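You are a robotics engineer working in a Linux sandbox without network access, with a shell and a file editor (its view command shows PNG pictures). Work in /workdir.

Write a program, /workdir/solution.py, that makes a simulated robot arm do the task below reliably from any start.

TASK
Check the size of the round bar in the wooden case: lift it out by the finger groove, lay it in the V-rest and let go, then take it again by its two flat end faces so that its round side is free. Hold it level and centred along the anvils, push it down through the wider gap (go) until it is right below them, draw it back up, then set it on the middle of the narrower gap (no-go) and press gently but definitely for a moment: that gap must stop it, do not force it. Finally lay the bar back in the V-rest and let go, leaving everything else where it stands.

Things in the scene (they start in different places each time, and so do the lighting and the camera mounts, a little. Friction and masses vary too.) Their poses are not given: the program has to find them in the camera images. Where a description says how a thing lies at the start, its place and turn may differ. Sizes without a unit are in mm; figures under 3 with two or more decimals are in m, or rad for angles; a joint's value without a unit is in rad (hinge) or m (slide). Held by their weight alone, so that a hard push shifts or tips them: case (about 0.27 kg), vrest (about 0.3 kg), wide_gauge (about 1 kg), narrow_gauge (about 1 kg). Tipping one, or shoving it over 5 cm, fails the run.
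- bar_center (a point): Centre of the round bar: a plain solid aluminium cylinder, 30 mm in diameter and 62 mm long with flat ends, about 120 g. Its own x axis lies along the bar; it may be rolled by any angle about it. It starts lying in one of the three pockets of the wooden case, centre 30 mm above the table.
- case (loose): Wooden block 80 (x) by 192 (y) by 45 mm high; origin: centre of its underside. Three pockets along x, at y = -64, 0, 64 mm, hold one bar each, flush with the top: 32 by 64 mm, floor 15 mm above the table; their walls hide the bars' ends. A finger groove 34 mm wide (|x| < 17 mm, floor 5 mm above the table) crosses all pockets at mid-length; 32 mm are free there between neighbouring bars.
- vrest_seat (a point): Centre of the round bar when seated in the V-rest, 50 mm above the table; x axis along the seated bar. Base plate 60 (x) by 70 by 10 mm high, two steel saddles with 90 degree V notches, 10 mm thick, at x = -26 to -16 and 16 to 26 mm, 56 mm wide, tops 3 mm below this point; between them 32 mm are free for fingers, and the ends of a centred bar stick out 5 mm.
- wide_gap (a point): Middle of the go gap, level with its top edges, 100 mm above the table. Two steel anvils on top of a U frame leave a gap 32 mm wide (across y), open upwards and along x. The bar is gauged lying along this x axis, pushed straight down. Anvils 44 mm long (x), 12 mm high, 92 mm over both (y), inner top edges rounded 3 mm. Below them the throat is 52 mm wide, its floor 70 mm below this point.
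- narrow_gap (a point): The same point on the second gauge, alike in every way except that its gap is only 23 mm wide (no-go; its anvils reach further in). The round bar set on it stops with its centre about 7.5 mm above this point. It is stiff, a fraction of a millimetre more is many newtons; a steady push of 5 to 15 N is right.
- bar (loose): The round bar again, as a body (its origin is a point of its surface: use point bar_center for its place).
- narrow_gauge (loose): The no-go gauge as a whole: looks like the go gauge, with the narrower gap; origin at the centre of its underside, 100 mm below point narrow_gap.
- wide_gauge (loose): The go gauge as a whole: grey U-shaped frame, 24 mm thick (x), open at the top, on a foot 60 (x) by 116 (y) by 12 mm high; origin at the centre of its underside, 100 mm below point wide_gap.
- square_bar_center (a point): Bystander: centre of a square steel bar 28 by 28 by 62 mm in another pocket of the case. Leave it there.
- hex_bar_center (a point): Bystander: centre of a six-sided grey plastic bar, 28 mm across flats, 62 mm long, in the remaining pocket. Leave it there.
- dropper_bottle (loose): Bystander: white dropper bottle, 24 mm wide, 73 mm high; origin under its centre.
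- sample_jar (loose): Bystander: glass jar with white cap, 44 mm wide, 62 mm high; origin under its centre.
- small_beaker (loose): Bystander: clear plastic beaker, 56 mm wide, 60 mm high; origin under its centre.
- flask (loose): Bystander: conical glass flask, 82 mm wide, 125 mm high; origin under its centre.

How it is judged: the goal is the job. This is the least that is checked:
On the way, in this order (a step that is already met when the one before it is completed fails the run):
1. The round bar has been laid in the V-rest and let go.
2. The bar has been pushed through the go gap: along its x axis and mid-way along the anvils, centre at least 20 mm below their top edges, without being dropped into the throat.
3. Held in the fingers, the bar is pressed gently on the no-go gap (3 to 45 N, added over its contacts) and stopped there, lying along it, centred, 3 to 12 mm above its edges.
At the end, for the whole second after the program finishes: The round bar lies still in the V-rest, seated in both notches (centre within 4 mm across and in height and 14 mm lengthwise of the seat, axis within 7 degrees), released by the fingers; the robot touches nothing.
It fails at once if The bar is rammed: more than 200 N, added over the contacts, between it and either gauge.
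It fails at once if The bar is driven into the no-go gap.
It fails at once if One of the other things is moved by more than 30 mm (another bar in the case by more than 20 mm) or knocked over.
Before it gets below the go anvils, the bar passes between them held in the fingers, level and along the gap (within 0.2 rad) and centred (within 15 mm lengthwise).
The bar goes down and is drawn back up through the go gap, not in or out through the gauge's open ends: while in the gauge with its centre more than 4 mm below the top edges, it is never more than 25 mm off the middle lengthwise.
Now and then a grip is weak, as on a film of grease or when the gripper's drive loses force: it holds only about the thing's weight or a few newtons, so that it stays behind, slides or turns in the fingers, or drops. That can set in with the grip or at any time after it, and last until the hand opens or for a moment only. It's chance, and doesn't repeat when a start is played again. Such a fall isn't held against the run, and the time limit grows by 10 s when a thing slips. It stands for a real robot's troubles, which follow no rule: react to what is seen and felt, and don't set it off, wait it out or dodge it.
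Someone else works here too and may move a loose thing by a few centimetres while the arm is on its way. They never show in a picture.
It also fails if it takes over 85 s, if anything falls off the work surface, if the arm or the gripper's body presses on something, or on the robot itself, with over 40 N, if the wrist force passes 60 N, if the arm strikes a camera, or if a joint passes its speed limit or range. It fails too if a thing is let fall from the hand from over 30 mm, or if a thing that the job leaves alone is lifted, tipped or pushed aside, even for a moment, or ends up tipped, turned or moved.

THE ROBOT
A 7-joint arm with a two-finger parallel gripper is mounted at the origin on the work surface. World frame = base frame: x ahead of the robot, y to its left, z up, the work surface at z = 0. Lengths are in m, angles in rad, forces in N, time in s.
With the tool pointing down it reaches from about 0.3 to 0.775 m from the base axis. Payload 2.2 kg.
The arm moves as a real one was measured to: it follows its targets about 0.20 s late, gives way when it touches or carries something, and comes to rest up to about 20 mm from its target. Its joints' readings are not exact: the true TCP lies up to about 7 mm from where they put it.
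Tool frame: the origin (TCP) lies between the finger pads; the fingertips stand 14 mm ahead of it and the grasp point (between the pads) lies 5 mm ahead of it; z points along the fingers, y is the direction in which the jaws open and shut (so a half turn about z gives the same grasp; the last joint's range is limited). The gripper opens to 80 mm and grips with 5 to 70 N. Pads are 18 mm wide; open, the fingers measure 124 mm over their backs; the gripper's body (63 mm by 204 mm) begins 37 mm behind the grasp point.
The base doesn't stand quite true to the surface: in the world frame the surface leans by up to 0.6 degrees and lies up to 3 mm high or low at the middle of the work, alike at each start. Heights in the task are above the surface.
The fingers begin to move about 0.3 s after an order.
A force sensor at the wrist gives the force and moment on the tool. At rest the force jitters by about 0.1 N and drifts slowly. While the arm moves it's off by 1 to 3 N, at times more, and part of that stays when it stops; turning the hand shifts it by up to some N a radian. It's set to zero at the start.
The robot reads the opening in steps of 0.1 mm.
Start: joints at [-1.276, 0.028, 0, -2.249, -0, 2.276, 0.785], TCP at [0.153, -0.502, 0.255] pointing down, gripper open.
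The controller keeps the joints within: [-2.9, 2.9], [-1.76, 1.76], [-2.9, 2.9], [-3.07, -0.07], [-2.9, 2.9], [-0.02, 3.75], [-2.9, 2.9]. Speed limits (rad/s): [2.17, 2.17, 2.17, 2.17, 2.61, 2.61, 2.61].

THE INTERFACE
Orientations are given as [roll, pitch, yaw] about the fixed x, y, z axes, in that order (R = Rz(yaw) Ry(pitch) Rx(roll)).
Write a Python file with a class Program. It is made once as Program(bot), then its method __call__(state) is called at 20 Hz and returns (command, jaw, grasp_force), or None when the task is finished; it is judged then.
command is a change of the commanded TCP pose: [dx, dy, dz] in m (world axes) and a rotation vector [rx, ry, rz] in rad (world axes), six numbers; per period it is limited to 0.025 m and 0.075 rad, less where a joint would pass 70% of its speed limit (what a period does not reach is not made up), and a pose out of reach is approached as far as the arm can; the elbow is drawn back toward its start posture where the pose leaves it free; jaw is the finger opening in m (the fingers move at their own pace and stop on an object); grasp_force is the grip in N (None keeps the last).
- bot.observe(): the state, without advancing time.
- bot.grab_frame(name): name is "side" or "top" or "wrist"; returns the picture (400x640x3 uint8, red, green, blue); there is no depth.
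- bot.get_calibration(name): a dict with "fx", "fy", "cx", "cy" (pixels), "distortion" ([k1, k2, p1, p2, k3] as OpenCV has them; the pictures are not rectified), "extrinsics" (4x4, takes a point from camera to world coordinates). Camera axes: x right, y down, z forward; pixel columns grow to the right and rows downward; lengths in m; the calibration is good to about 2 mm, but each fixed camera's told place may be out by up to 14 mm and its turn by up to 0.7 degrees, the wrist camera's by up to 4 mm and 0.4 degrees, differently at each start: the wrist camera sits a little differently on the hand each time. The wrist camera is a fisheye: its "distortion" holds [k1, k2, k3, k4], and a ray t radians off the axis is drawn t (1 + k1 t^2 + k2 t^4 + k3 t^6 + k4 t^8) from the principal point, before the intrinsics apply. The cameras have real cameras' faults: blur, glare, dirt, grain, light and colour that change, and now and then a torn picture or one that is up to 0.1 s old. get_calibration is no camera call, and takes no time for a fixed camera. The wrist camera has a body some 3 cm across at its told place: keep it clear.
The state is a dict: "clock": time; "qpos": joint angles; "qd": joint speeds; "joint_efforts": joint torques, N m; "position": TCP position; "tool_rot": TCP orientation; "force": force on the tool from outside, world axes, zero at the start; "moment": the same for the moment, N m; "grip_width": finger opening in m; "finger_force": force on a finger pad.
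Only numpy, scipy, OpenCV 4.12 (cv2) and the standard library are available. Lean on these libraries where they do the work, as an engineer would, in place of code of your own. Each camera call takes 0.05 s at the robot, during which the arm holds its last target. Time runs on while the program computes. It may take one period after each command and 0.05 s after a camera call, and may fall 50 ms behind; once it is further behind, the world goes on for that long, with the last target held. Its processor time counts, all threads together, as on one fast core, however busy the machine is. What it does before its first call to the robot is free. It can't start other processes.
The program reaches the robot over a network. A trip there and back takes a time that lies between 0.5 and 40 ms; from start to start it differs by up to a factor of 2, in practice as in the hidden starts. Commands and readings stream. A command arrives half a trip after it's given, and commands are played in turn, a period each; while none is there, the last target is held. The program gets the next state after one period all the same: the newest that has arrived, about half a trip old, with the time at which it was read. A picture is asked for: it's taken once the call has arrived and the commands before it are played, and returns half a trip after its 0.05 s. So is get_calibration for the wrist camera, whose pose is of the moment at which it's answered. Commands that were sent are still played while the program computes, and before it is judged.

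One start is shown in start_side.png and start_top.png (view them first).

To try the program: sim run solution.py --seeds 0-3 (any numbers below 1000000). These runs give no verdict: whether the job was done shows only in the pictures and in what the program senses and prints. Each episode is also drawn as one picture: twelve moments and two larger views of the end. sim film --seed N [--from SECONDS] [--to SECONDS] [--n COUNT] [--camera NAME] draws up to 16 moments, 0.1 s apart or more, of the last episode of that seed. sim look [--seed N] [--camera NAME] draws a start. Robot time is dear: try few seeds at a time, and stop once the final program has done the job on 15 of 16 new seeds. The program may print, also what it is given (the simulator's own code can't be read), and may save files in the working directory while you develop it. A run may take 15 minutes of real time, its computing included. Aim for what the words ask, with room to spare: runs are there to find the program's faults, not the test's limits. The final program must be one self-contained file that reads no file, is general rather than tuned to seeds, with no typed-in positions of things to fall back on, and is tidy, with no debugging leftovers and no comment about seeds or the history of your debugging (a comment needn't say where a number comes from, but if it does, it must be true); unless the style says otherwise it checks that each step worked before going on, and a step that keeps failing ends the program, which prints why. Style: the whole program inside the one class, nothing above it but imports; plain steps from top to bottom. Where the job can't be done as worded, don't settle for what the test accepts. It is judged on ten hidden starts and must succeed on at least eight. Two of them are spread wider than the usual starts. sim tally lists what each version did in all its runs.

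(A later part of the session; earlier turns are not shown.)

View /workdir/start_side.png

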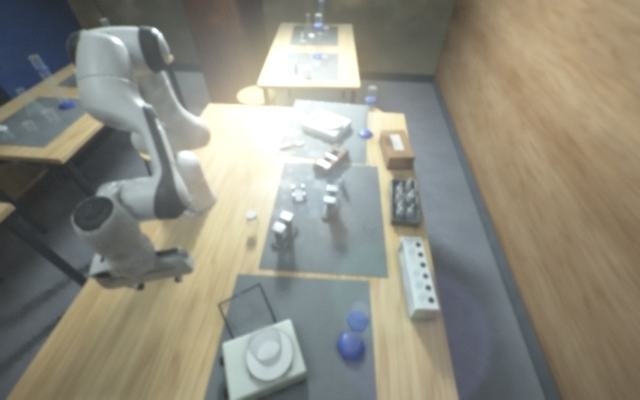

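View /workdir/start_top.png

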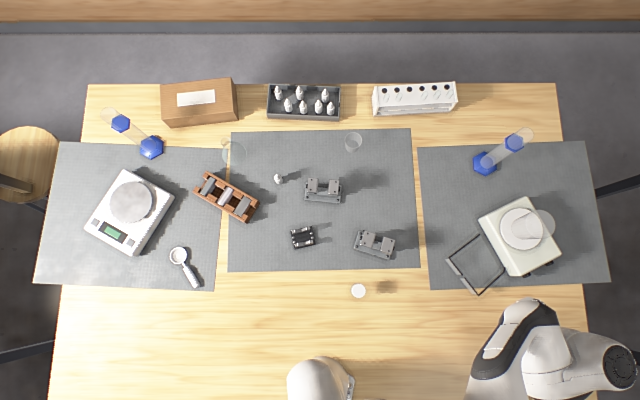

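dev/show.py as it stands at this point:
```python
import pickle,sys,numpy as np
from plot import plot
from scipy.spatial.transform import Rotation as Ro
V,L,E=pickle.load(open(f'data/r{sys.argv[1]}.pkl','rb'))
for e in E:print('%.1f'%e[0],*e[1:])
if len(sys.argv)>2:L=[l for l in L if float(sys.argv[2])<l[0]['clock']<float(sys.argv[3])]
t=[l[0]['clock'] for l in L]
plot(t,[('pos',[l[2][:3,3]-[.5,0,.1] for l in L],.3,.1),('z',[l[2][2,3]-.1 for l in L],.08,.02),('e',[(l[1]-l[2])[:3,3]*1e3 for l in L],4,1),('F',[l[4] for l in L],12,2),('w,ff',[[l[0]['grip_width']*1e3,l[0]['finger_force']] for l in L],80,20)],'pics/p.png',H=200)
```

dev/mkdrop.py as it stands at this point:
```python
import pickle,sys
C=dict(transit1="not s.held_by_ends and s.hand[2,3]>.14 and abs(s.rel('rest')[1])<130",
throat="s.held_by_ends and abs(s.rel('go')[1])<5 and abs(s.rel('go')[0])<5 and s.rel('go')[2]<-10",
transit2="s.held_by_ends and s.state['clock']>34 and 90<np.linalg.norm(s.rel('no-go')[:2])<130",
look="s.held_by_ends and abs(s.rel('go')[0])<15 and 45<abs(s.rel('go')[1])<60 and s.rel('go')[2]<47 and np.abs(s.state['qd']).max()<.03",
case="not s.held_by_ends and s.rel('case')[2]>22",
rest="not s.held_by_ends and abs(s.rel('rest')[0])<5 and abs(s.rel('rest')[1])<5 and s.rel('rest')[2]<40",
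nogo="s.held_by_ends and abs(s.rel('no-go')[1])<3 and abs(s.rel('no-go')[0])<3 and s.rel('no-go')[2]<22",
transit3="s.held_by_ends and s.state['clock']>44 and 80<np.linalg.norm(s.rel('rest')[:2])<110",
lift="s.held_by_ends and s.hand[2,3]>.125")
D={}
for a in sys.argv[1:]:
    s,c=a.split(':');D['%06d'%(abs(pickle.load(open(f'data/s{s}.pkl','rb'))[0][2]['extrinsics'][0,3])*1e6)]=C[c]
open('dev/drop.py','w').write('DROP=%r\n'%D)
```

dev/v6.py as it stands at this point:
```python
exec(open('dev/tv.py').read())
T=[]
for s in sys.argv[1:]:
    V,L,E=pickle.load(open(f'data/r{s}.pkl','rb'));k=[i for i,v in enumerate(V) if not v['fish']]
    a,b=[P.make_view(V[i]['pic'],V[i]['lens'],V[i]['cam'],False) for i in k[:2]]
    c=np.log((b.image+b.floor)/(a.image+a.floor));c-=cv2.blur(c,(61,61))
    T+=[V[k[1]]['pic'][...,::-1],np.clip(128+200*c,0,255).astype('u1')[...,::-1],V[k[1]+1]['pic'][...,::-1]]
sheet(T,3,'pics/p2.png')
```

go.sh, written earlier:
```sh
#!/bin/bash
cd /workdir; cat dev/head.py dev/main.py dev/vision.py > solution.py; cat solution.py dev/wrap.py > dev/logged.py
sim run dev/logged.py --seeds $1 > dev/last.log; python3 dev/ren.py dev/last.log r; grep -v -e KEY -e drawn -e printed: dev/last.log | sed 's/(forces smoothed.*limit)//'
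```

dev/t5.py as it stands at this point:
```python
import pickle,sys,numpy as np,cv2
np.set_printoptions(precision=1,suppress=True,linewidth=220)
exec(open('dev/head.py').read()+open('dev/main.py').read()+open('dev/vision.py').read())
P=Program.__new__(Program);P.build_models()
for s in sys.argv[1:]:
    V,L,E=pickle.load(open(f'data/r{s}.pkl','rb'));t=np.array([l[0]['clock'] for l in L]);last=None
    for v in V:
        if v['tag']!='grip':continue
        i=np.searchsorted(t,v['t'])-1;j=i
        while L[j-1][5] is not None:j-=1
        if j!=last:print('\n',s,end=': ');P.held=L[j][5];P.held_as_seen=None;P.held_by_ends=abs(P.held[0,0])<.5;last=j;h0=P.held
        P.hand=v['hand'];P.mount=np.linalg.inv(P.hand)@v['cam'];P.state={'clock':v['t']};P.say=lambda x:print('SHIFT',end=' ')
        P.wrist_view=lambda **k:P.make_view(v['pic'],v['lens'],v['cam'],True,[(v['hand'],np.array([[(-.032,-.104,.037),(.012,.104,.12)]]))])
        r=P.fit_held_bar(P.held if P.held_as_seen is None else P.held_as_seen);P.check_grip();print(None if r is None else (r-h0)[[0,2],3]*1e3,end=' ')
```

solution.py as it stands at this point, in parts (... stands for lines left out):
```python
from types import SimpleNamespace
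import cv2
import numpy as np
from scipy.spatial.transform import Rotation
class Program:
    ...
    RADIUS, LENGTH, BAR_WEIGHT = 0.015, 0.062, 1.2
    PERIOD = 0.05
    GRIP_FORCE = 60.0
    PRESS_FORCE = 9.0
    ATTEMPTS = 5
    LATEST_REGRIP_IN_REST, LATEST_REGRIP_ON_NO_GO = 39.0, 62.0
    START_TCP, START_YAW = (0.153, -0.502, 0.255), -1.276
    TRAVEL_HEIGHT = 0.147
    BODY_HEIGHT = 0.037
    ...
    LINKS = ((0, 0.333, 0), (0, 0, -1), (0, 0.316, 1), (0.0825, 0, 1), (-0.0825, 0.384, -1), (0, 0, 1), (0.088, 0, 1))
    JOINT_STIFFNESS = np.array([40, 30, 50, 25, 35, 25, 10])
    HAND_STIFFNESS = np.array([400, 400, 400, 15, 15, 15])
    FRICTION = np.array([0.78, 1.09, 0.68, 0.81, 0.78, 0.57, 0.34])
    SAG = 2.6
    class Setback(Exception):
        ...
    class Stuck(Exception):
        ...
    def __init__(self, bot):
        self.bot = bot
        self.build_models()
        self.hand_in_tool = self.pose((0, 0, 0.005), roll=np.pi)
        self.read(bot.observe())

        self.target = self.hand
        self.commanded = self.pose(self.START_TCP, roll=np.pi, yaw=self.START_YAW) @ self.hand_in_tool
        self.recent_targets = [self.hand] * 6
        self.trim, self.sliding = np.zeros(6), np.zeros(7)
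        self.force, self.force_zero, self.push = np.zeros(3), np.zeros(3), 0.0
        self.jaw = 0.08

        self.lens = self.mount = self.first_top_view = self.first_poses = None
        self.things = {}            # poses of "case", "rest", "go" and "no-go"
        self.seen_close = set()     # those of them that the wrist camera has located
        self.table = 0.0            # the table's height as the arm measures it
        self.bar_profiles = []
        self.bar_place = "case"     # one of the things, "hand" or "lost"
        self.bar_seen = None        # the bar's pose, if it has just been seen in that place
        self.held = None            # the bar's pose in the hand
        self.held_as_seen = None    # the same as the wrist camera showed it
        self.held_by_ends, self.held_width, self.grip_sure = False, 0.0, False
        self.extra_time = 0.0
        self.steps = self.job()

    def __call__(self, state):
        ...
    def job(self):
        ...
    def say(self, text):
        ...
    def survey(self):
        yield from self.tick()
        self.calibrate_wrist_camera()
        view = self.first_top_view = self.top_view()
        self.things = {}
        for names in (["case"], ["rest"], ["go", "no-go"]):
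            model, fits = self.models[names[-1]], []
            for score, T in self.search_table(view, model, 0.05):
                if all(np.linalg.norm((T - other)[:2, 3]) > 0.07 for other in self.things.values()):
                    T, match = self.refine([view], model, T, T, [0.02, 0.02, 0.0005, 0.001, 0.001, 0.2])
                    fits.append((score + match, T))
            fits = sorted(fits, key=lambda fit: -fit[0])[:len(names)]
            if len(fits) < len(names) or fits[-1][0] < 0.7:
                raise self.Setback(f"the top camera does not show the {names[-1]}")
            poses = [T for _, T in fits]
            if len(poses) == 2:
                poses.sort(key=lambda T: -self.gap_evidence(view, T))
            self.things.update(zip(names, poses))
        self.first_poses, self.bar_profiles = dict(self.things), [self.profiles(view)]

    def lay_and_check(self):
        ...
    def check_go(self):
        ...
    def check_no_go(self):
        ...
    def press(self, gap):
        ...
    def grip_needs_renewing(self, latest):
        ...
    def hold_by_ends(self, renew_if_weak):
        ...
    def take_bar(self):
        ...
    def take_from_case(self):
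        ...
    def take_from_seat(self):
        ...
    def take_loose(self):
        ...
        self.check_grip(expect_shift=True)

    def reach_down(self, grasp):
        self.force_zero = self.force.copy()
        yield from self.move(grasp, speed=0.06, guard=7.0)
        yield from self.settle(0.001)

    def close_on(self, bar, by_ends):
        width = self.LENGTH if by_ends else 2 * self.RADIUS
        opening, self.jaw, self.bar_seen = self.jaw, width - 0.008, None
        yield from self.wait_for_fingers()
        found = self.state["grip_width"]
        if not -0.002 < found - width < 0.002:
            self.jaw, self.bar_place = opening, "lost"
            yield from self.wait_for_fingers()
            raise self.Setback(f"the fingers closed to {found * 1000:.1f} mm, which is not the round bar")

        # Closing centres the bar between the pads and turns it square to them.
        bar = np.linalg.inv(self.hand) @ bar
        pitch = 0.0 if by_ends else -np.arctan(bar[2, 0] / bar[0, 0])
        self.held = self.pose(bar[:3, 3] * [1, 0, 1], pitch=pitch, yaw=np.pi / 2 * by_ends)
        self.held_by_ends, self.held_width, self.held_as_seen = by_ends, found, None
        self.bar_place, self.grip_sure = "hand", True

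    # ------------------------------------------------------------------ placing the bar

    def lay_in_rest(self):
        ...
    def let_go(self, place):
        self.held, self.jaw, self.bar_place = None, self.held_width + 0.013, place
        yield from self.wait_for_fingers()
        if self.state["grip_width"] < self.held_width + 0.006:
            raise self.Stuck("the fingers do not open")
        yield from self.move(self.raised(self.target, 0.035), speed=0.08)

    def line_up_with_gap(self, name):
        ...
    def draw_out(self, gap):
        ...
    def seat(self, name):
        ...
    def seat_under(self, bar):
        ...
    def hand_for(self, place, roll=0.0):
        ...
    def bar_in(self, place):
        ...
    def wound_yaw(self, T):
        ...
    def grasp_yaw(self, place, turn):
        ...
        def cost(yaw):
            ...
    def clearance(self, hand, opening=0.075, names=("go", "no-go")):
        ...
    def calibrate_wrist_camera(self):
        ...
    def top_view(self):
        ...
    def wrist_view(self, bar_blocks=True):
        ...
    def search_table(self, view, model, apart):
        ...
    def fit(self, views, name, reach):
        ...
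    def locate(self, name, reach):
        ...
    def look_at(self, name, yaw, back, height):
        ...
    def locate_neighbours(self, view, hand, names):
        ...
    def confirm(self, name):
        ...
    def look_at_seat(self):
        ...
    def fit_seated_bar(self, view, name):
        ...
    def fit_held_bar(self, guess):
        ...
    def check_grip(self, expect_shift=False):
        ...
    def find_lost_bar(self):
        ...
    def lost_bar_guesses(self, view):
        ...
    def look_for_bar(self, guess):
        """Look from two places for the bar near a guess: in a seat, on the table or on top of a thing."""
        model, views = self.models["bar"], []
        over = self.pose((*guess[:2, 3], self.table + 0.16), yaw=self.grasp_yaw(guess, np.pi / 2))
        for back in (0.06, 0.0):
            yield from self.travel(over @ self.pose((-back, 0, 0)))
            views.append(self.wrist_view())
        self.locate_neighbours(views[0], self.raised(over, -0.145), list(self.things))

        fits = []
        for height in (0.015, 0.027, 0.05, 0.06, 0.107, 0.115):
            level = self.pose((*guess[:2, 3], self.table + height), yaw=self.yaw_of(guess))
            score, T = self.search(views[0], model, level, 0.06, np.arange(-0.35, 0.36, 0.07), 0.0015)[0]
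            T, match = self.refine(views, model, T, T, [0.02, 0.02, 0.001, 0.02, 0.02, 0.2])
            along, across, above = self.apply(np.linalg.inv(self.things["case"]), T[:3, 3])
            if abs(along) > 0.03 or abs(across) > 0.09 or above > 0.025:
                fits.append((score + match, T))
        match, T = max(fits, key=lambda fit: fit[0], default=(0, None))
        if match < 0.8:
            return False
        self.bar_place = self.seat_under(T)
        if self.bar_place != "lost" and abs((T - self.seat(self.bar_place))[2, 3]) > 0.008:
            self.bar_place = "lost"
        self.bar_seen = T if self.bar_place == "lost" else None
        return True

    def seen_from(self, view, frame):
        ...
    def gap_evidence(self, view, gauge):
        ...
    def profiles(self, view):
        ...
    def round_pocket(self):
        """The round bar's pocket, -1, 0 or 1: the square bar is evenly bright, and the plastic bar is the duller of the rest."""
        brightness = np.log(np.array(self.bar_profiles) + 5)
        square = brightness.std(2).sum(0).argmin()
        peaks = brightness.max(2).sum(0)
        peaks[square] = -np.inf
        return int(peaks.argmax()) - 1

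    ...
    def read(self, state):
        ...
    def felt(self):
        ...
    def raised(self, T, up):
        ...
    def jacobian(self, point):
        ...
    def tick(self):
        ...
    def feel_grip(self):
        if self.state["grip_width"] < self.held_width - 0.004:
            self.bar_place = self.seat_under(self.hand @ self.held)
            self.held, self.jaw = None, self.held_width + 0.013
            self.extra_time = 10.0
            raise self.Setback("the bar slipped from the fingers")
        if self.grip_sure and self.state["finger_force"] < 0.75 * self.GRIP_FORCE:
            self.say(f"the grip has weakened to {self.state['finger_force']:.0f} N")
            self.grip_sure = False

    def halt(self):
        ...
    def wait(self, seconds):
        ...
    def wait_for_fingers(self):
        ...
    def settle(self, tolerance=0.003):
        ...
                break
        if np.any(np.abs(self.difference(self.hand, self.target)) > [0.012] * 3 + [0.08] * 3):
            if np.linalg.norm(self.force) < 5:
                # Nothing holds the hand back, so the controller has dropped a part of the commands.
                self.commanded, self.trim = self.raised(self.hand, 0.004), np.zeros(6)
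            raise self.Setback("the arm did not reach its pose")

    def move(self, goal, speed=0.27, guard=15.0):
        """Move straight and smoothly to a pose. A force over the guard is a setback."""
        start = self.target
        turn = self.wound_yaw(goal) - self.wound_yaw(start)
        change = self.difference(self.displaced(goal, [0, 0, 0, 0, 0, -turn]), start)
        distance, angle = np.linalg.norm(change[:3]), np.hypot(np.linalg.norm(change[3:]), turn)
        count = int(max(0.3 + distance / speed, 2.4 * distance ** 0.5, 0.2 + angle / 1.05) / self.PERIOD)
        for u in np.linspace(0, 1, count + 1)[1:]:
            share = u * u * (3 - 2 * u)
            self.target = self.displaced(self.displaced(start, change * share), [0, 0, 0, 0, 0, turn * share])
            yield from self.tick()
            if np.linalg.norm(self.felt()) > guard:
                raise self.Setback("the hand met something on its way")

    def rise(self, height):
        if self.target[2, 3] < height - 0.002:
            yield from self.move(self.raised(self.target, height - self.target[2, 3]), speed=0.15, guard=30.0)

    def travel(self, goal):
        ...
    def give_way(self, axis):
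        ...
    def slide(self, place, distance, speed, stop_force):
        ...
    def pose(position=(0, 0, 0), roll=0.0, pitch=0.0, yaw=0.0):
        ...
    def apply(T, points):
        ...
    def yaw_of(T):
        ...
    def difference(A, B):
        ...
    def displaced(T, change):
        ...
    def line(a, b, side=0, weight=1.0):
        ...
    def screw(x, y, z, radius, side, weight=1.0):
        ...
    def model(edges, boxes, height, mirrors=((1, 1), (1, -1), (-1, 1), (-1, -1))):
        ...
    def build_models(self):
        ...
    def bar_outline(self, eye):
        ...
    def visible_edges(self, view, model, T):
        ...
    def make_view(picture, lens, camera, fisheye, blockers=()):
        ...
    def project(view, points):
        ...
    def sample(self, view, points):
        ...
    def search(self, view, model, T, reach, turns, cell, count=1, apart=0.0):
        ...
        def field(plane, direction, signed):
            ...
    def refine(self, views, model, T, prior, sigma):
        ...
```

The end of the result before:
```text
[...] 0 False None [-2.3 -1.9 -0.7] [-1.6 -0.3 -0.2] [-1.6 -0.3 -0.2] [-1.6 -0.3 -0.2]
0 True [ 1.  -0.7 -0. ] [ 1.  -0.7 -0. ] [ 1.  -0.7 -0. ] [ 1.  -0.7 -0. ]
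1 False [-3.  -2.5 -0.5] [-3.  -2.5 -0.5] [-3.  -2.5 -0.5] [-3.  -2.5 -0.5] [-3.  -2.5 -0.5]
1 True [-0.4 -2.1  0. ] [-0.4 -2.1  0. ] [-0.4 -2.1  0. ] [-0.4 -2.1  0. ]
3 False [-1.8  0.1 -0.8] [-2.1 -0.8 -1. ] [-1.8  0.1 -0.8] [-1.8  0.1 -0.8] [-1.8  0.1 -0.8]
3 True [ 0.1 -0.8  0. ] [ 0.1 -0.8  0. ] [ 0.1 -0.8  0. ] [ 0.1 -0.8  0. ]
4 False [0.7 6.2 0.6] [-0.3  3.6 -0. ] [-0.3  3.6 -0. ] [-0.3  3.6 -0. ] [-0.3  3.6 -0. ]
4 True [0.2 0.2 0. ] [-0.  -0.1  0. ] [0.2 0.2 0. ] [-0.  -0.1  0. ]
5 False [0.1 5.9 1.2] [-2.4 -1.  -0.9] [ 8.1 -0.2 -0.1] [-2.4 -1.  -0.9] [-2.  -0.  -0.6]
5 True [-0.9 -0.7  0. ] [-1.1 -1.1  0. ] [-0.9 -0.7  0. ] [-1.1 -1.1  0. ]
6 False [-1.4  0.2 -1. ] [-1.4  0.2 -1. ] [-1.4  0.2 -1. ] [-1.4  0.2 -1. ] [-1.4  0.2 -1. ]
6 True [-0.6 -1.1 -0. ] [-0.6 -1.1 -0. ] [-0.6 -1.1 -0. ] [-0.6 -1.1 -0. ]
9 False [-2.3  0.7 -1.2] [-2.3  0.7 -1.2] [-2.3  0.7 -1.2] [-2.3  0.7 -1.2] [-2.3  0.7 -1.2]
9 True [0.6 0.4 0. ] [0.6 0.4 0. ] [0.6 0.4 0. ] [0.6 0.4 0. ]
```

```bash
cd /workdir; dev/go.sh 10-13 dev/drop.py; for s in 10 11 12 13; do echo == $s; python3 dev/show.py $s | grep -e slide -e reach -e seated -e look_for -e grip | cut -c1-170; done
```

```text
seed 10: ran (70.1 s, 2.52 s of it while the program computed)
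  peaks : {'wrist_N': 7.74, 'joint_speed': 0.54}
      0.0 s  done: look over the table
    INDUCED DROP 12.0917 [0.49  0.139 0.154]
     12.4 s  the grip has weakened to 3 N
     12.8 s  setback: the bar slipped from the fingers
     24.4 s  the grip has weakened to 27 N
     27.9 s  the bar has shifted by 8 mm in the fingers
     36.1 s  done: lay the bar in the V-rest
     49.5 s  done: pass the go gap
     57.8 s  done: press on the no-go gap
     68.7 s  done: lay the bar back in the V-rest
seed 11: ran (71.78 s, 2.02 s of it while the program computed)
  peaks : {'wrist_N': 9.59, 'joint_speed': 0.57}
      0.0 s  done: look over the table
     22.7 s  done: lay the bar in the V-rest
    INDUCED DROP 33.3583 [ 0.488 -0.384  0.098]
     33.7 s  the grip has weakened to 0 N
     34.1 s  setback: the bar slipped from the fingers
     52.8 s  done: pass the go gap
     61.5 s  done: press on the no-go gap
     70.4 s  done: lay the bar back in the V-rest
seed 12: ran (84.37 s, 2.15 s of it while the program computed)
  peaks : {'wrist_N': 7.7, 'joint_speed': 0.56}
      0.0 s  done: look over the table
     21.3 s  done: lay the bar in the V-rest
     36.3 s  done: pass the go gap
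    INDUCED DROP 37.2667 [ 0.662 -0.201  0.153]
     37.6 s  the grip has weakened to 0 N
     38.0 s  setback: the bar slipped from the fingers
     51.0 s  laying the bar in the V-rest to take it afresh
     73.7 s  done: press on the no-go gap
     83.0 s  done: lay the bar back in the V-rest
seed 13: ran (86.12 s, 2.58 s of it while the program computed)
  peaks : {'wrist_N': 7.91, 'joint_speed': 0.53}; upsets: ['vrest was moved 32 mm at 12.1 s']
      0.0 s  done: look over the table
     23.4 s  done: lay the bar in the V-rest
    INDUCED DROP 29.7667 [ 0.465 -0.3    0.162]
     30.2 s  the grip has weakened to 0 N
     30.7 s  setback: the bar slipped from the fingers
     43.0 s  laying the bar in the V-rest to take it afresh
     67.3 s  done: pass the go gap
     75.0 s  done: press on the no-go gap
     84.7 s  done: lay the bar back in the V-rest
4 run
== 10
7.1 reach room 0.2025 {'case'}
19.6 look_for [452. -60.  15.] True lost [458. -58.  20.] [(14, 0.4), (27, 0.41), (49, 0.3), (60, 0.28), (107, 0.19), (114, 0.18)]
22.3 reach room 0.0535 {'rest', 'case'}
25.9 grip [-0.9  0.  -1.9] [ 0.    -0.002  0.   ] [0.41, 0.43, 0.44, 0.4, 0.43]
27.9 grip [-9.1  0.4 -3.9] [ 0.    -0.016 -0.   ] [0.42, 0.63, 0.42, 0.43, 0.38]
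31.9 slide to True [ 0.4  0.5 -1. ] Fmax [0.4 1.  2.5]
36.1 seated rest [ 3.5  0.7 -0. ] 0.9
37.2 reach room 0.0028 {'rest', 'case', 'go'}
40.2 grip [  1.5   0.  -15.6] [0.    0.    1.572] [0.58]
42.5 grip [  1.5   0.  -15.6] [0.    0.    1.572] [0.68]
47.3 slide to False [ -1.   -0.4 -29.3] Fmax [0.5 0.4 0.5]
49.4 slide to False [ 1.5  0.5 22. ] Fmax [0.6 0.6 0.5]
49.5 grip [  1.5   0.  -15.6] [0.    0.    1.572] [0.62]
52.8 grip [  1.5   0.  -15.6] [0.    0.    1.572] [0.71]
56.0 slide to True [0.5 0.8 8.2] Fmax [0.5 1.5 2.4]
57.8 grip [  1.5   0.  -15.6] [0.    0.    1.572] [0.67]
61.5 grip [  1.5   0.  -15.6] [0.    0.    1.572] [0.7]
65.3 slide to True [ 0.2  0.4 -0.1] Fmax [0.8 0.5 2.3]
68.7 seated rest [ 1.4  0.8 -0.1] 0.9
== 11
7.3 reach room 0.1046 {'case'}
14.9 grip [ 0.  -0.  -1.5] [ 0. -0.  0.] [0.73]
18.2 slide to True [ 1.3  1.3 -0.5] Fmax [0.6 1.1 2.4]
22.7 seated rest [ 0.8  0.6 -0. ] 0.88
24.1 reach room 0.008 {'case', 'no-go', 'rest'}
26.9 grip [ 0.2  0.  -3.2] [0.    0.    1.559] [0.59]
30.1 grip [ 0.2  0.  -3.2] [0.    0.    1.559] [0.74]
36.3 seated go [-1.2  0.  -0. ] 0.77
37.7 reach room 0.0047 {'go', 'no-go', 'case', 'rest'}
40.1 slide to False None Fmax [0.4 0.2 0.3]
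44.5 slide to False [ 0.5 -0.7 24.8] Fmax [0.7 0.6 2.2]
44.6 grip [  1.8   0.  -16.8] [0.    0.    1.572] [0.65]
46.4 grip [  1.8   0.  -16.8] [0.    0.    1.572] [0.74]
50.5 slide to False [ -1.    0.9 -30.8] Fmax [0.6 0.7 0.8]
52.7 slide to False [ 0.8 -0.2 22.3] Fmax [1.  1.  0.4]
52.8 grip [  1.8   0.  -16.8] [0.    0.    1.572] [0.64]
55.8 grip [  1.8   0.  -16.8] [0.    0.    1.572] [0.7]
59.7 slide to True [0.7 0.8 6.9] Fmax [0.6 0.8 2.4]
61.5 grip [  1.8   0.  -16.8] [0.    0.    1.572] [0.55]
64.5 grip [  1.8   0.  -16.8] [0.    0.    1.572] [0.73]
67.3 slide to True [0.7 1.  1.8] Fmax [0.3 1.  1.4]
70.4 seated rest [ 1.7 -0.  -0.1] 0.92
== 12
7.0 reach room 0.1361 {'case'}
13.6 grip [-0.1 -0.  -1.5] [ 0.    -0.001  0.   ] [0.66]
17.1 slide to True [0.8 1.  0.4] Fmax [0.7 1.1 1.7]
21.3 seated rest [ 0.5 -0.4 -0. ] 1.2
22.2 reach room 0.0609 {'rest', 'case'}
25.1 grip [ 0.5  0.  -3.1] [0.    0.    1.569] [0.78]
29.1 grip [ 0.5  0.  -3.1] [0.    0.    1.569] [0.81]
34.0 slide to False [ -1.2   0.6 -30.5] Fmax [0.9 0.5 0.6]
36.2 slide to False [ 0.9 -0.4 22.2] Fmax [0.9 0.8 0.6]
36.3 grip [ 0.5  0.  -3.1] [0.    0.    1.569] [0.72]
44.5 look_for [ 633. -275.   15.] True lost [ 635. -296.   19.] [(14, 0.56), (26, 0.44), (50, 0.39), (60, 0.43), (106, 0.33), (114, 0.34)]
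47.5 reach room 0.0102 {'go', 'rest', 'case', 'no-go'}
51.0 grip [-0.6 -0.  -1.9] [ 0.    -0.001  0.   ] [0.59]
54.2 grip [-0.6 -0.  -1.9] [ 0.    -0.001  0.   ] [0.67]
57.8 slide to True [0.7 0.7 0.4] Fmax [0.5 1.2 2.3]
62.0 seated rest [ 0.7 -0.1 -0.1] 1.18
62.8 reach room 0.0907 {'go', 'rest', 'case', 'no-go'}
65.7 grip [ 0.8  0.  -3.2] [0.    0.    1.566] [0.72]
68.8 grip [ 0.8  0.  -3.2] [0.    0.    1.566] [0.78]
71.9 slide to True [-0.3 -0.3  6.1] Fmax [0.5 0.6 2. ]
73.7 grip [ 0.8  0.  -3.2] [0.    0.    1.566] [0.68]
76.6 grip [ 0.8  0.  -3.2] [0.    0.    1.566] [0.76]
79.5 slide to True [-0.1 -0.4 -0.2] Fmax [0.6 0.5 0.8]
83.0 seated rest [ 1.2 -0.1 -0.1] 1.16
== 13
7.2 reach room 0.164 {'case'}
15.4 grip [-0.1 -0.  -1.8] [ 0.    -0.001  0.   ] [0.63]
19.1 slide to True [ 0.7  0.4 -0.6] Fmax [0.6 0.7 2.2]
23.4 seated rest [-0.1 -0.1  0. ] 1.0
24.6 reach room 0.0028 {'case', 'no-go', 'rest'}
27.6 grip [  0.    0.  -15.5] [0.   0.   1.57] [0.56]
36.7 look_for [ 560. -245.   15.] True lost [ 549. -260.   18.] [(15, 0.47), (27, 0.34), (49, 0.3), (59, 0.29), (107, 0.18), (114, 0.18)]
39.5 reach room 0.0407 {'case', 'no-go', 'go', 'rest'}
43.0 grip [ 0.   0.  -1.7] [0.    0.001 0.   ] [0.6]
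45.6 grip [ 0.   0.  -1.7] [0.    0.001 0.   ] [0.68]
48.8 slide to True [0.9 0.5 0.3] Fmax [0.3 1.  2.5]
53.0 seated rest [ 0.2  0.1 -0.1] 0.97
54.3 reach room 0.0059 {'case', 'no-go', 'go', 'rest'}
57.3 grip [ 0.3  0.  -2.8] [0.    0.    1.569] [0.56]
60.1 grip [ 0.3  0.  -2.8] [0.    0.    1.569] [0.78]
65.1 slide to False [ -1.    0.4 -30.1] Fmax [0.4 0.6 0.7]
67.3 slide to False [ 0.9 -0.6 22. ] Fmax [0.5 0.5 0.6]
67.3 grip [ 0.3  0.  -2.8] [0.    0.    1.569] [0.74]
70.0 grip [ 0.3  0.  -2.8] [0.    0.    1.569] [0.76]
73.3 slide to False [ 0.8 -0.7  5.7] Fmax [0.9 0.7 1.9]
75.0 grip [ 0.3  0.  -2.8] [0.    0.    1.569] [0.65]
77.7 grip [ 0.3  0.  -2.8] [0.    0.    1.569] [0.79]
81.2 slide to True [ 0.3  0.  -0.1] Fmax [0.3 0.7 2.2]
84.7 seated rest [ 0.4 -0.1 -0. ] 1.0
```

```bash
cd /workdir; python3 - <<'E'
s=open('dev/main.py').read()
def rep(a,b):
    global s
    assert s.count(a)>=1,a
    s=s.replace(a,b)
def between(a,b,new):
    global s
    i=s.index(a);j=s.index(b,i);s=s[:i]+new+s[j:]
between("    def close_on","        # Closing centres",'''    def close_on(self, bar, by_ends):
        opening, self.bar_seen = self.jaw, None
        self.jaw, least, most = (0.054, 0.060, 0.064) if by_ends else (0.016, 0.0282, 0.0305)
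        yield from self.wait_for_fingers()
        found = self.state["grip_width"]
        if not least < found < most:
            if self.bar_place == "case" and found > 0.024:
                self.wrong_pockets.add(self.round_pocket())
            else:
                self.bar_place = "lost"
            self.jaw = opening
            yield from self.wait_for_fingers()
            raise self.Setback(f"the fingers closed to {found * 1000:.1f} mm, which is not the round bar")

''')
rep("        self.bar_profiles = []\n","        self.bar_profiles, self.wrong_pockets = [], set()\n")
rep("        peaks[square] = -np.inf\n","        peaks[square] -= 10\n        peaks[[pocket + 1 for pocket in self.wrong_pockets]] -= 100\n")
rep('''if self.state["grip_width"] < self.held_width - 0.004:''','''if self.state["grip_width"] < self.jaw + 0.001:''')
rep('''        yield from self.move(self.raised(self.target, 0.035), speed=0.08)''','''        yield from self.move(self.raised(self.target, 0.07 if place == "rest" else 0.04), speed=0.12)''')
rep("        if self.target[2, 3] < height - 0.002:","        if self.target[2, 3] < height - 0.005:")
rep("    def move(self, goal, speed=0.27,","    def move(self, goal, speed=0.3,")
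rep("                fits.append((score + match, T))\n        match, T = max","                fits.append((score + match + 0.1 * (height == self.RADIUS), T))\n        match, T = max")
rep("for height in (0.015, 0.027","for height in (self.RADIUS, 0.027")
open('dev/main.py','w').write(s)
E
python3 dev/mkdrop.py 14:case 15:rest 16:nogo 17:transit3 19:lift; dev/go.sh 14-17,19 dev/drop.py; for s in 14 15 16 17 19; do echo == $s; python3 dev/show.py $s | grep -e reach -e seated -e look_for | cut -c1-170; done
```

```text
seed 14: ran (47.91 s, 1.55 s of it while the program computed)
  peaks : {'wrist_N': 5.11, 'joint_speed': 0.73}
      0.1 s  done: look over the table
      9.1 s  the grip has weakened to 45 N
      9.7 s  setback: the bar slipped from the fingers
    INDUCED DROP 16.55 [0.506 0.363 0.061]
     16.9 s  the grip has weakened to 0 N
     17.4 s  setback: the bar slipped from the fingers
     26.1 s  setback: the arm did not reach its pose
     34.1 s  setback: the arm did not reach its pose
     46.4 s  setback: the bar is nowhere to be seen outside the case
     46.4 s  stopping: could not lay the bar in the V-rest in 5 attempts
seed 15: ran (54.35 s, 1.96 s of it while the program computed)
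  peaks : {'wrist_N': 8.32, 'joint_speed': 0.55}
      0.0 s  done: look over the table
    INDUCED DROP 15.7 [ 0.534 -0.002  0.094]
     16.1 s  the grip has weakened to 3 N
     21.2 s  done: lay the bar in the V-rest
     35.8 s  done: pass the go gap
     43.5 s  done: press on the no-go gap
     53.0 s  done: lay the bar back in the V-rest
seed 16: ran (62.0 s, 1.9 s of it while the program computed)
  peaks : {'wrist_N': 7.37, 'joint_speed': 0.53}; upsets: ['vrest was moved 20 mm at 3.3 s']
      0.0 s  done: look over the table
     22.1 s  done: lay the bar in the V-rest
     35.7 s  done: pass the go gap
    INDUCED DROP 40.9083 [ 0.471 -0.403  0.13 ]
     41.3 s  the grip has weakened to 0 N
     43.3 s  the bar has shifted by 2 mm in the fingers
     44.7 s  done: press on the no-go gap
     60.6 s  done: lay the bar back in the V-rest
seed 17: ran (69.86 s, 2.35 s of it while the program computed)
  peaks : {'wrist_N': 10.8, 'joint_speed': 0.57}
      0.0 s  done: look over the table
     21.4 s  done: lay the bar in the V-rest
     36.6 s  done: pass the go gap
     45.6 s  done: press on the no-go gap
    INDUCED DROP 46.9833 [ 0.517 -0.155  0.151]
     47.3 s  the grip has weakened to 0 N
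     47.7 s  setback: the bar slipped from the fingers
     68.5 s  done: lay the bar back in the V-rest
seed 19: ran (66.83 s, 2.08 s of it while the program computed)
  peaks : {'wrist_N': 10.54, 'joint_speed': 0.55}
      0.1 s  done: look over the table
     20.6 s  done: lay the bar in the V-rest
    INDUCED DROP 25.2167 [0.516 0.11  0.129]
     25.6 s  the grip has weakened to 0 N
     26.0 s  setback: the bar slipped from the fingers
     49.0 s  done: pass the go gap
     57.1 s  done: press on the no-go gap
     65.4 s  done: lay the bar back in the V-rest
5 run
== 14
6.9 reach room 0.2529 {'case'}
13.6 reach room 0.2513 {'case'}
44.0 look_for [480. 500.  15.] False lost None [(14, 0.4), (26, 0.41), (49, 0.45), (60, 0.39), (106, 0.31), (114, 0.26)]
46.4 look_for [520. 478.  15.] False lost None [(14, 0.4), (26, 0.41), (50, 0.3), (60, 0.32), (107, 0.27), (114, 0.27)]
== 15
7.3 reach room 0.0765 {'case'}
21.2 seated rest [-0.5 -0.4 -0. ] 0.84
22.4 reach room 0.0029 {'no-go', 'rest', 'case'}
53.0 seated rest [ 1.2  0.6 -0.1] 0.91
== 16
6.9 reach room 0.215 {'case'}
22.1 seated rest [ 0.2  0.7 -0.1] 0.84
23.3 reach room 0.0326 {'case', 'rest', 'go'}
46.3 seated no-go [-0.6  0.5 -0.1] 1.01
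47.7 reach room 0.0099 {'case', 'no-go', 'rest', 'go'}
60.6 seated rest [ 2.6  0.9 -0.1] 0.9
== 17
7.0 reach room 0.3177 {'case'}
21.4 seated rest [ 0.8 -0.6 -0. ] 1.06
22.7 reach room 0.0092 {'rest', 'case'}
53.9 look_for [ 413. -238.   15.] True lost [ 431. -258.   19.] [(14, 0.46), (26, 0.41), (49, 0.31), (60, 0.26), (106, 0.28), (115, 0.31)]
55.5 reach room 0.0418 {'no-go', 'rest', 'go', 'case'}
68.5 seated rest [ 4.5 -0.4 -0. ] 1.1
== 19
6.9 reach room 0.0277 {'case'}
20.6 seated rest [ 1.7 -0.9 -0. ] 1.01
21.8 reach room 0.0028 {'case', 'rest', 'no-go'}
33.0 look_for [513.  75.  15.] True rest None [(14, 0.36), (27, 0.41), (49, 0.5), (59, 0.33), (106, 0.35), (114, 0.32)]
34.3 seated rest [ 3.1 -0.3  0. ] 0.76
35.5 reach room 0.0029 {'case', 'rest', 'no-go'}
65.4 seated rest [ 3.3 -0.8  0. ] 0.88
```

```bash
cd /workdir; python3 - <<'E'
import pickle,numpy as np
np.set_printoptions(precision=2,suppress=True,linewidth=200)
V,L,E=pickle.load(open('data/r14.pkl','rb'))
for l in L[::6]:
    if 16<l[0]['clock']<36:print('%.1f'%l[0]['clock'],l[2][:3,3]*1e3,(l[1]-l[2])[:3,3]*1e3,l[0]['qpos'],np.abs(l[0]['qd']).max().round(2),l[0]['force'])
E
python3 dev/v6.py 14 17 19
```

View /workdir/pics/p2.png

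```text
16.2 [506.   363.33  42.82] [-0.87 -0.97  1.44] [ 0.52  0.66  0.1  -1.93  0.08  2.61  0.94] 0.08 [ 0.06  0.32 -2.13]
16.5 [506.12 363.27  58.34] [-0.98 -0.91  1.54] [ 0.52  0.62  0.1  -1.94  0.08  2.58  0.94] 0.13 [-0.7  -0.25 -1.95]
16.8 [506.42 363.09  72.57] [-1.29 -0.73 -0.39] [ 0.52  0.59  0.09 -1.95  0.08  2.56  0.94] 0.06 [-0.31  0.48 -1.22]
17.1 [506.84 363.57  87.1 ] [-1.7  -1.21 -1.03] [ 0.52  0.56  0.09 -1.95  0.08  2.54  0.94] 0.2 [-0.34  0.3  -0.27]
17.4 [508.31 364.48 131.53] [-0.09 -0.07 -8.14] [ 0.52  0.48  0.09 -1.95  0.09  2.46  0.95] 0.3 [0.8  1.25 0.08]
17.7 [507.6  364.15 140.61] [ 0.61  0.26 -9.48] [ 0.52  0.46  0.09 -1.96  0.09  2.44  0.95] 0.03 [-0.38  0.58 -0.5 ]
18.0 [510.75 365.23 148.52] [-2.54 -0.81  4.75] [ 0.52  0.45  0.09 -1.95  0.09  2.43  0.95] 0.08 [0.65 0.62 0.15]
18.3 [503.82 343.81 153.72] [-4.38 -0.81  2.06] [ 0.52  0.4   0.07 -2.01  0.11  2.44  0.96] 0.41 [-0.74  0.2  -0.14]
18.6 [484.88 286.62 158.85] [-9.44 -2.17  3.8 ] [ 0.49  0.27  0.03 -2.19  0.13  2.49  1.01] 0.73 [-0.09  0.99 -1.  ]
18.9 [453.01 195.87 169.81] [-13.28   1.49   3.07] [ 0.43  0.08 -0.04 -2.43  0.14  2.53  1.07] 0.83 [ 1.29 -0.68 -2.68]
19.2 [410.12  81.74 183.9 ] [-14.29   8.53   1.55] [ 0.3  -0.15 -0.12 -2.67  0.07  2.54  1.15] 0.8 [-1.71 -1.61 -0.7 ]
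19.5 [355.2  -41.67 199.02] [-7.96 13.44  0.35] [ 0.07 -0.37 -0.22 -2.83 -0.06  2.48  1.19] 0.91 [ 0.14  0.35 -1.16]
19.8 [ 296.71 -159.08  216.28] [ 0.77  9.48 -2.66] [-0.2  -0.51 -0.34 -2.88 -0.19  2.39  1.19] 0.84 [-0.8   1.36 -0.45]
20.1 [ 245.9  -263.57  232.58] [ 4.17 -1.68 -5.38] [-0.41 -0.49 -0.47 -2.8  -0.24  2.36  1.14] 0.55 [-1.03 -0.1   1.69]
20.4 [ 202.94 -360.96  244.54] [ 5.57 -5.66 -5.43] [-0.53 -0.34 -0.55 -2.62 -0.19  2.34  1.1 ] 0.64 [-0.28  0.94 -0.13]
20.7 [ 171.69 -437.64  252.87] [ 4.62 -7.51 -4.55] [-0.63 -0.16 -0.57 -2.44 -0.08  2.31  1.05] 0.57 [ 0.07 -1.38 -0.19]
21.0 [ 154.45 -485.72  255.94] [ 2.54 -6.55 -2.08] [-0.7  -0.03 -0.56 -2.3  -0.01  2.27  1.03] 0.32 [-0.53  0.25 -1.63]
21.3 [ 153.52 -500.23  253.67] [-0.52 -1.77  1.33] [-0.76  0.02 -0.51 -2.25  0.01  2.27  1.03] 0.19 [ 0.14  0.3  -0.22]
21.8 [ 154.86 -498.35  252.96] [-1.69 -1.27  1.81] [-0.81  0.02 -0.46 -2.25  0.01  2.26  1.03] 0.16 [0.66 0.07 0.54]
22.1 [ 158.15 -468.51  248.48] [-2.57  2.38  3.03] [-0.85 -0.05 -0.4  -2.34 -0.04  2.28  1.01] 0.48 [ 0.57 -1.04 -0.86]
22.4 [ 165.21 -404.09  242.21] [-4.82  4.81  2.79] [-0.86 -0.21 -0.32 -2.53 -0.1   2.3   0.97] 0.73 [ 0.22 -0.65  0.94]
22.7 [ 173.34 -313.07  234.9 ] [-6.31  6.17  1.1 ] [-0.86 -0.44 -0.21 -2.77 -0.13  2.3   0.91] 0.91 [ 0.75 -0.    0.39]
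23.0 [ 178.13 -211.29  228.74] [-3.18 14.43 -3.46] [-0.73 -0.75 -0.15 -3.   -0.17  2.21  0.9 ] 1.04 [ 1.35  4.85 -1.14]
23.3 [ 166.75 -176.98  242.32] [ 16.82  99.98 -28.71] [-0.33 -1.06 -0.52 -3.05 -0.55  1.96  1.19] 1.51 [-0.22 -0.14  0.35]
23.6 [ 166.39 -135.87  244.52] [ 25.94 180.69 -42.78] [ 0.12 -1.44 -0.81 -3.05 -0.84  1.57  1.53] 1.51 [ 1.39 -1.11 -1.15]
23.9 [190.43 -56.14 251.93] [ 10.25 216.89 -61.47] [ 0.59 -1.71 -0.87 -3.07 -0.88  1.37  1.83] 1.57 [ 1.16 -0.48  2.17]
24.2 [201.48  36.1  247.51] [  6.54 226.84 -67.  ] [ 1.03 -1.71 -0.91 -3.07 -0.91  1.4   2.06] 1.31 [ 0.06  1.35 -0.13]
24.5 [200.86 113.83 236.13] [ 12.95 229.7  -63.47] [ 1.37 -1.53 -0.97 -3.04 -0.96  1.56  2.18] 0.94 [-0.47  2.11 -0.47]
24.8 [207.95 161.34 232.55] [  9.55 233.35 -64.87] [ 1.6  -1.37 -1.02 -2.96 -0.99  1.67  2.22] 0.55 [ 0.23  0.6  -0.42]
25.1 [212.05 177.71 229.34] [  6.48 231.44 -63.07] [ 1.67 -1.29 -1.04 -2.92 -0.99  1.72  2.23] 0.14 [ 0.92  0.57 -0.73]
25.4 [213.53 179.67 228.18] [  5.01 229.48 -61.92] [ 1.67 -1.27 -1.04 -2.92 -0.99  1.73  2.23] 0.05 [-0.39 -0.28 -0.8 ]
25.7 [214.36 181.7  227.16] [  4.18 227.45 -60.9 ] [ 1.67 -1.25 -1.04 -2.92 -0.99  1.75  2.23] 0.06 [-0.17  0.12 -0.24]
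26.0 [215.56 183.17 225.9 ] [  2.98 225.99 -59.63] [ 1.67 -1.24 -1.04 -2.92 -0.99  1.77  2.23] 0.07 [-0.01  0.37 -0.4 ]
26.3 [217.58 183.86 224.57] [-1.5  -0.35  0.88] [ 1.66 -1.22 -1.05 -2.92 -0.99  1.79  2.22] 0.09 [ 0.05  0.96 -0.27]
26.6 [222.56 156.18 222.93] [-9.08 -0.98  3.74] [ 1.54 -1.25 -1.02 -2.95 -0.98  1.77  2.22] 0.77 [0.83 1.69 0.92]
26.9 [220.04  74.41 224.82] [-13.46   5.89   5.08] [ 1.23 -1.44 -0.99 -3.02 -0.97  1.57  2.18] 1.15 [-0.2  -1.39 -0.23]
27.2 [218.03  -8.88 238.28] [-21.23 -17.16  -3.8 ] [ 0.92 -1.7  -1.   -3.04 -1.01  1.36  2.12] 1.41 [ 1.23 -0.2  -0.01]
27.5 [ 202.99 -123.24  242.  ] [-17.48 -25.52  -2.23] [ 0.48 -1.73 -1.04 -3.   -1.08  1.35  1.99] 1.07 [ 0.98  0.5  -0.67]
27.8 [ 186.67 -244.23  245.28] [-12.57 -28.5   -0.16] [ 0.35 -1.69 -1.15 -2.8  -1.2   1.35  2.01] 0.81 [-2.22  0.08 -0.48]
28.1 [ 179.82 -348.06  244.85] [-15.85 -34.79   5.01] [ 0.35 -1.51 -1.24 -2.56 -1.23  1.48  2.1 ] 0.75 [ 0.9  -0.86 -1.35]
28.4 [ 172.43 -428.59  245.48] [-15.94 -35.44   7.88] [ 0.39 -1.32 -1.33 -2.35 -1.19  1.61  2.16] 0.61 [-1.02 -0.62 -0.16]
28.7 [ 174.1  -466.84  250.99] [-21.03 -34.31   3.97] [ 0.44 -1.17 -1.39 -2.24 -1.12  1.7   2.17] 0.43 [-1.26 -0.49 -0.26]
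29.2 [ 171.25 -473.31  257.25] [-18.25 -28.69  -2.25] [ 0.42 -1.02 -1.41 -2.23 -1.03  1.79  2.15] 0.14 [-0.08 -0.09  0.09]
29.5 [ 177.12 -463.57  255.84] [-20.38 -26.04  -1.91] [ 0.39 -0.96 -1.42 -2.26 -0.98  1.86  2.14] 0.31 [ 0.33 -1.59  0.61]
29.8 [ 191.26 -416.23  256.42] [-21.14 -29.06  -6.33] [ 0.3  -0.88 -1.33 -2.4  -0.91  1.93  2.12] 0.55 [ 0.76  0.27 -0.59]
30.1 [ 213.47 -343.5   252.31] [-21.93 -30.84  -8.37] [ 0.18 -0.82 -1.16 -2.58 -0.83  2.01  2.12] 0.65 [-0.03  1.49 -1.43]
30.4 [ 241.29 -250.77  241.52] [-22.03 -31.79  -5.54] [ 0.1  -0.79 -0.94 -2.76 -0.72  2.09  2.14] 0.79 [-1.61 -0.49  0.44]
30.7 [ 269.89 -145.22  228.49] [-18.4  -30.54  -1.77] [ 0.14 -0.79 -0.72 -2.91 -0.61  2.17  2.22] 0.61 [ 0.56 -1.77 -1.04]
31.0 [301.12 -24.99 222.5 ] [-14.61 -34.77  -5.84] [ 0.39 -0.74 -0.58 -2.96 -0.48  2.27  2.38] 1.04 [-0.56  1.17  1.03]
31.3 [331.01  89.08 216.18] [ -8.45 -29.45  -9.86] [ 0.68 -0.52 -0.49 -2.86 -0.3   2.39  2.45] 0.93 [-1.33  2.71 -1.12]
31.6 [366.27 202.55 210.72] [ -8.39 -25.96 -14.54] [ 0.86 -0.22 -0.37 -2.65 -0.1   2.46  2.43] 1.01 [-0.58  0.39  1.4 ]
31.9 [399.8  310.94 197.82] [ -9.1  -25.61 -11.07] [ 0.92  0.06 -0.26 -2.38  0.04  2.46  2.35] 0.94 [-0.77  2.55 -0.82]
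32.2 [427.46 401.62 185.72] [ -8.17 -21.61  -7.18] [ 0.92  0.29 -0.18 -2.08  0.08  2.37  2.32] 1.01 [ 0.2  -0.25 -0.54]
32.5 [448.92 476.51 177.55] [ -7.04 -21.67  -5.49] [ 0.92  0.49 -0.12 -1.79  0.08  2.27  2.29] 0.9 [-1.11  1.36  0.47]
32.8 [466.42 526.05 168.63] [ -9.7  -22.05  -0.83] [ 0.92  0.64 -0.1  -1.57  0.07  2.22  2.27] 0.43 [-0.93  1.68 -0.78]
33.1 [469.54 541.26 168.49] [ -7.48 -19.58  -2.22] [ 0.92  0.68 -0.08 -1.49  0.07  2.18  2.27] 0.1 [ 0.65  0.79 -0.46]
33.4 [471.23 540.63 169.  ] [ -9.17 -18.95  -2.73] [ 0.91  0.68 -0.08 -1.48  0.06  2.17  2.27] 0.02 [-0.31 -0.17 -0.56]
33.7 [469.88 541.16 167.92] [ -7.82 -19.48  -1.66] [ 0.91  0.69 -0.07 -1.48  0.06  2.17  2.27] 0.06 [-0.12  0.18  0.22]
34.0 [469.47 541.13 167.48] [ -7.41 -19.45  -1.22] [ 0.9   0.69 -0.06 -1.48  0.05  2.17  2.27] 0.04 [-0.01  0.31 -0.28]
34.3 [470.31 540.21 167.33] [-0.75  0.78  0.03] [ 0.9   0.69 -0.06 -1.48  0.05  2.17  2.27] 0.08 [-0.14  0.58 -0.48]
34.6 [469.77 528.99 164.64] [-4.35 -1.64  3.87] [ 0.89  0.66 -0.06 -1.53  0.05  2.19  2.3 ] 0.39 [ 0.82 -0.16 -0.63]
34.9 [461.59 486.02 167.35] [-10.94  -7.31   5.24] [ 0.87  0.55 -0.06 -1.71  0.05  2.26  2.36] 0.83 [0.13 1.29 0.16]
35.2 [442.87 409.03 174.93] [-15.75  -7.88   4.18] [ 0.84  0.36 -0.1  -2.    0.05  2.35  2.45] 1.04 [-0.89 -0.02 -0.65]
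35.5 [416.16 303.66 184.46] [-19.33  -2.3    3.04] [ 0.79  0.12 -0.16 -2.32  0.01  2.42  2.57] 1.05 [ 0.7   0.31 -0.24]
35.8 [381.56 180.41 195.3 ] [-19.74   5.59   1.89] [ 0.67 -0.15 -0.22 -2.61 -0.09  2.44  2.69] 0.95 [0.21 0.09 2.53]
```

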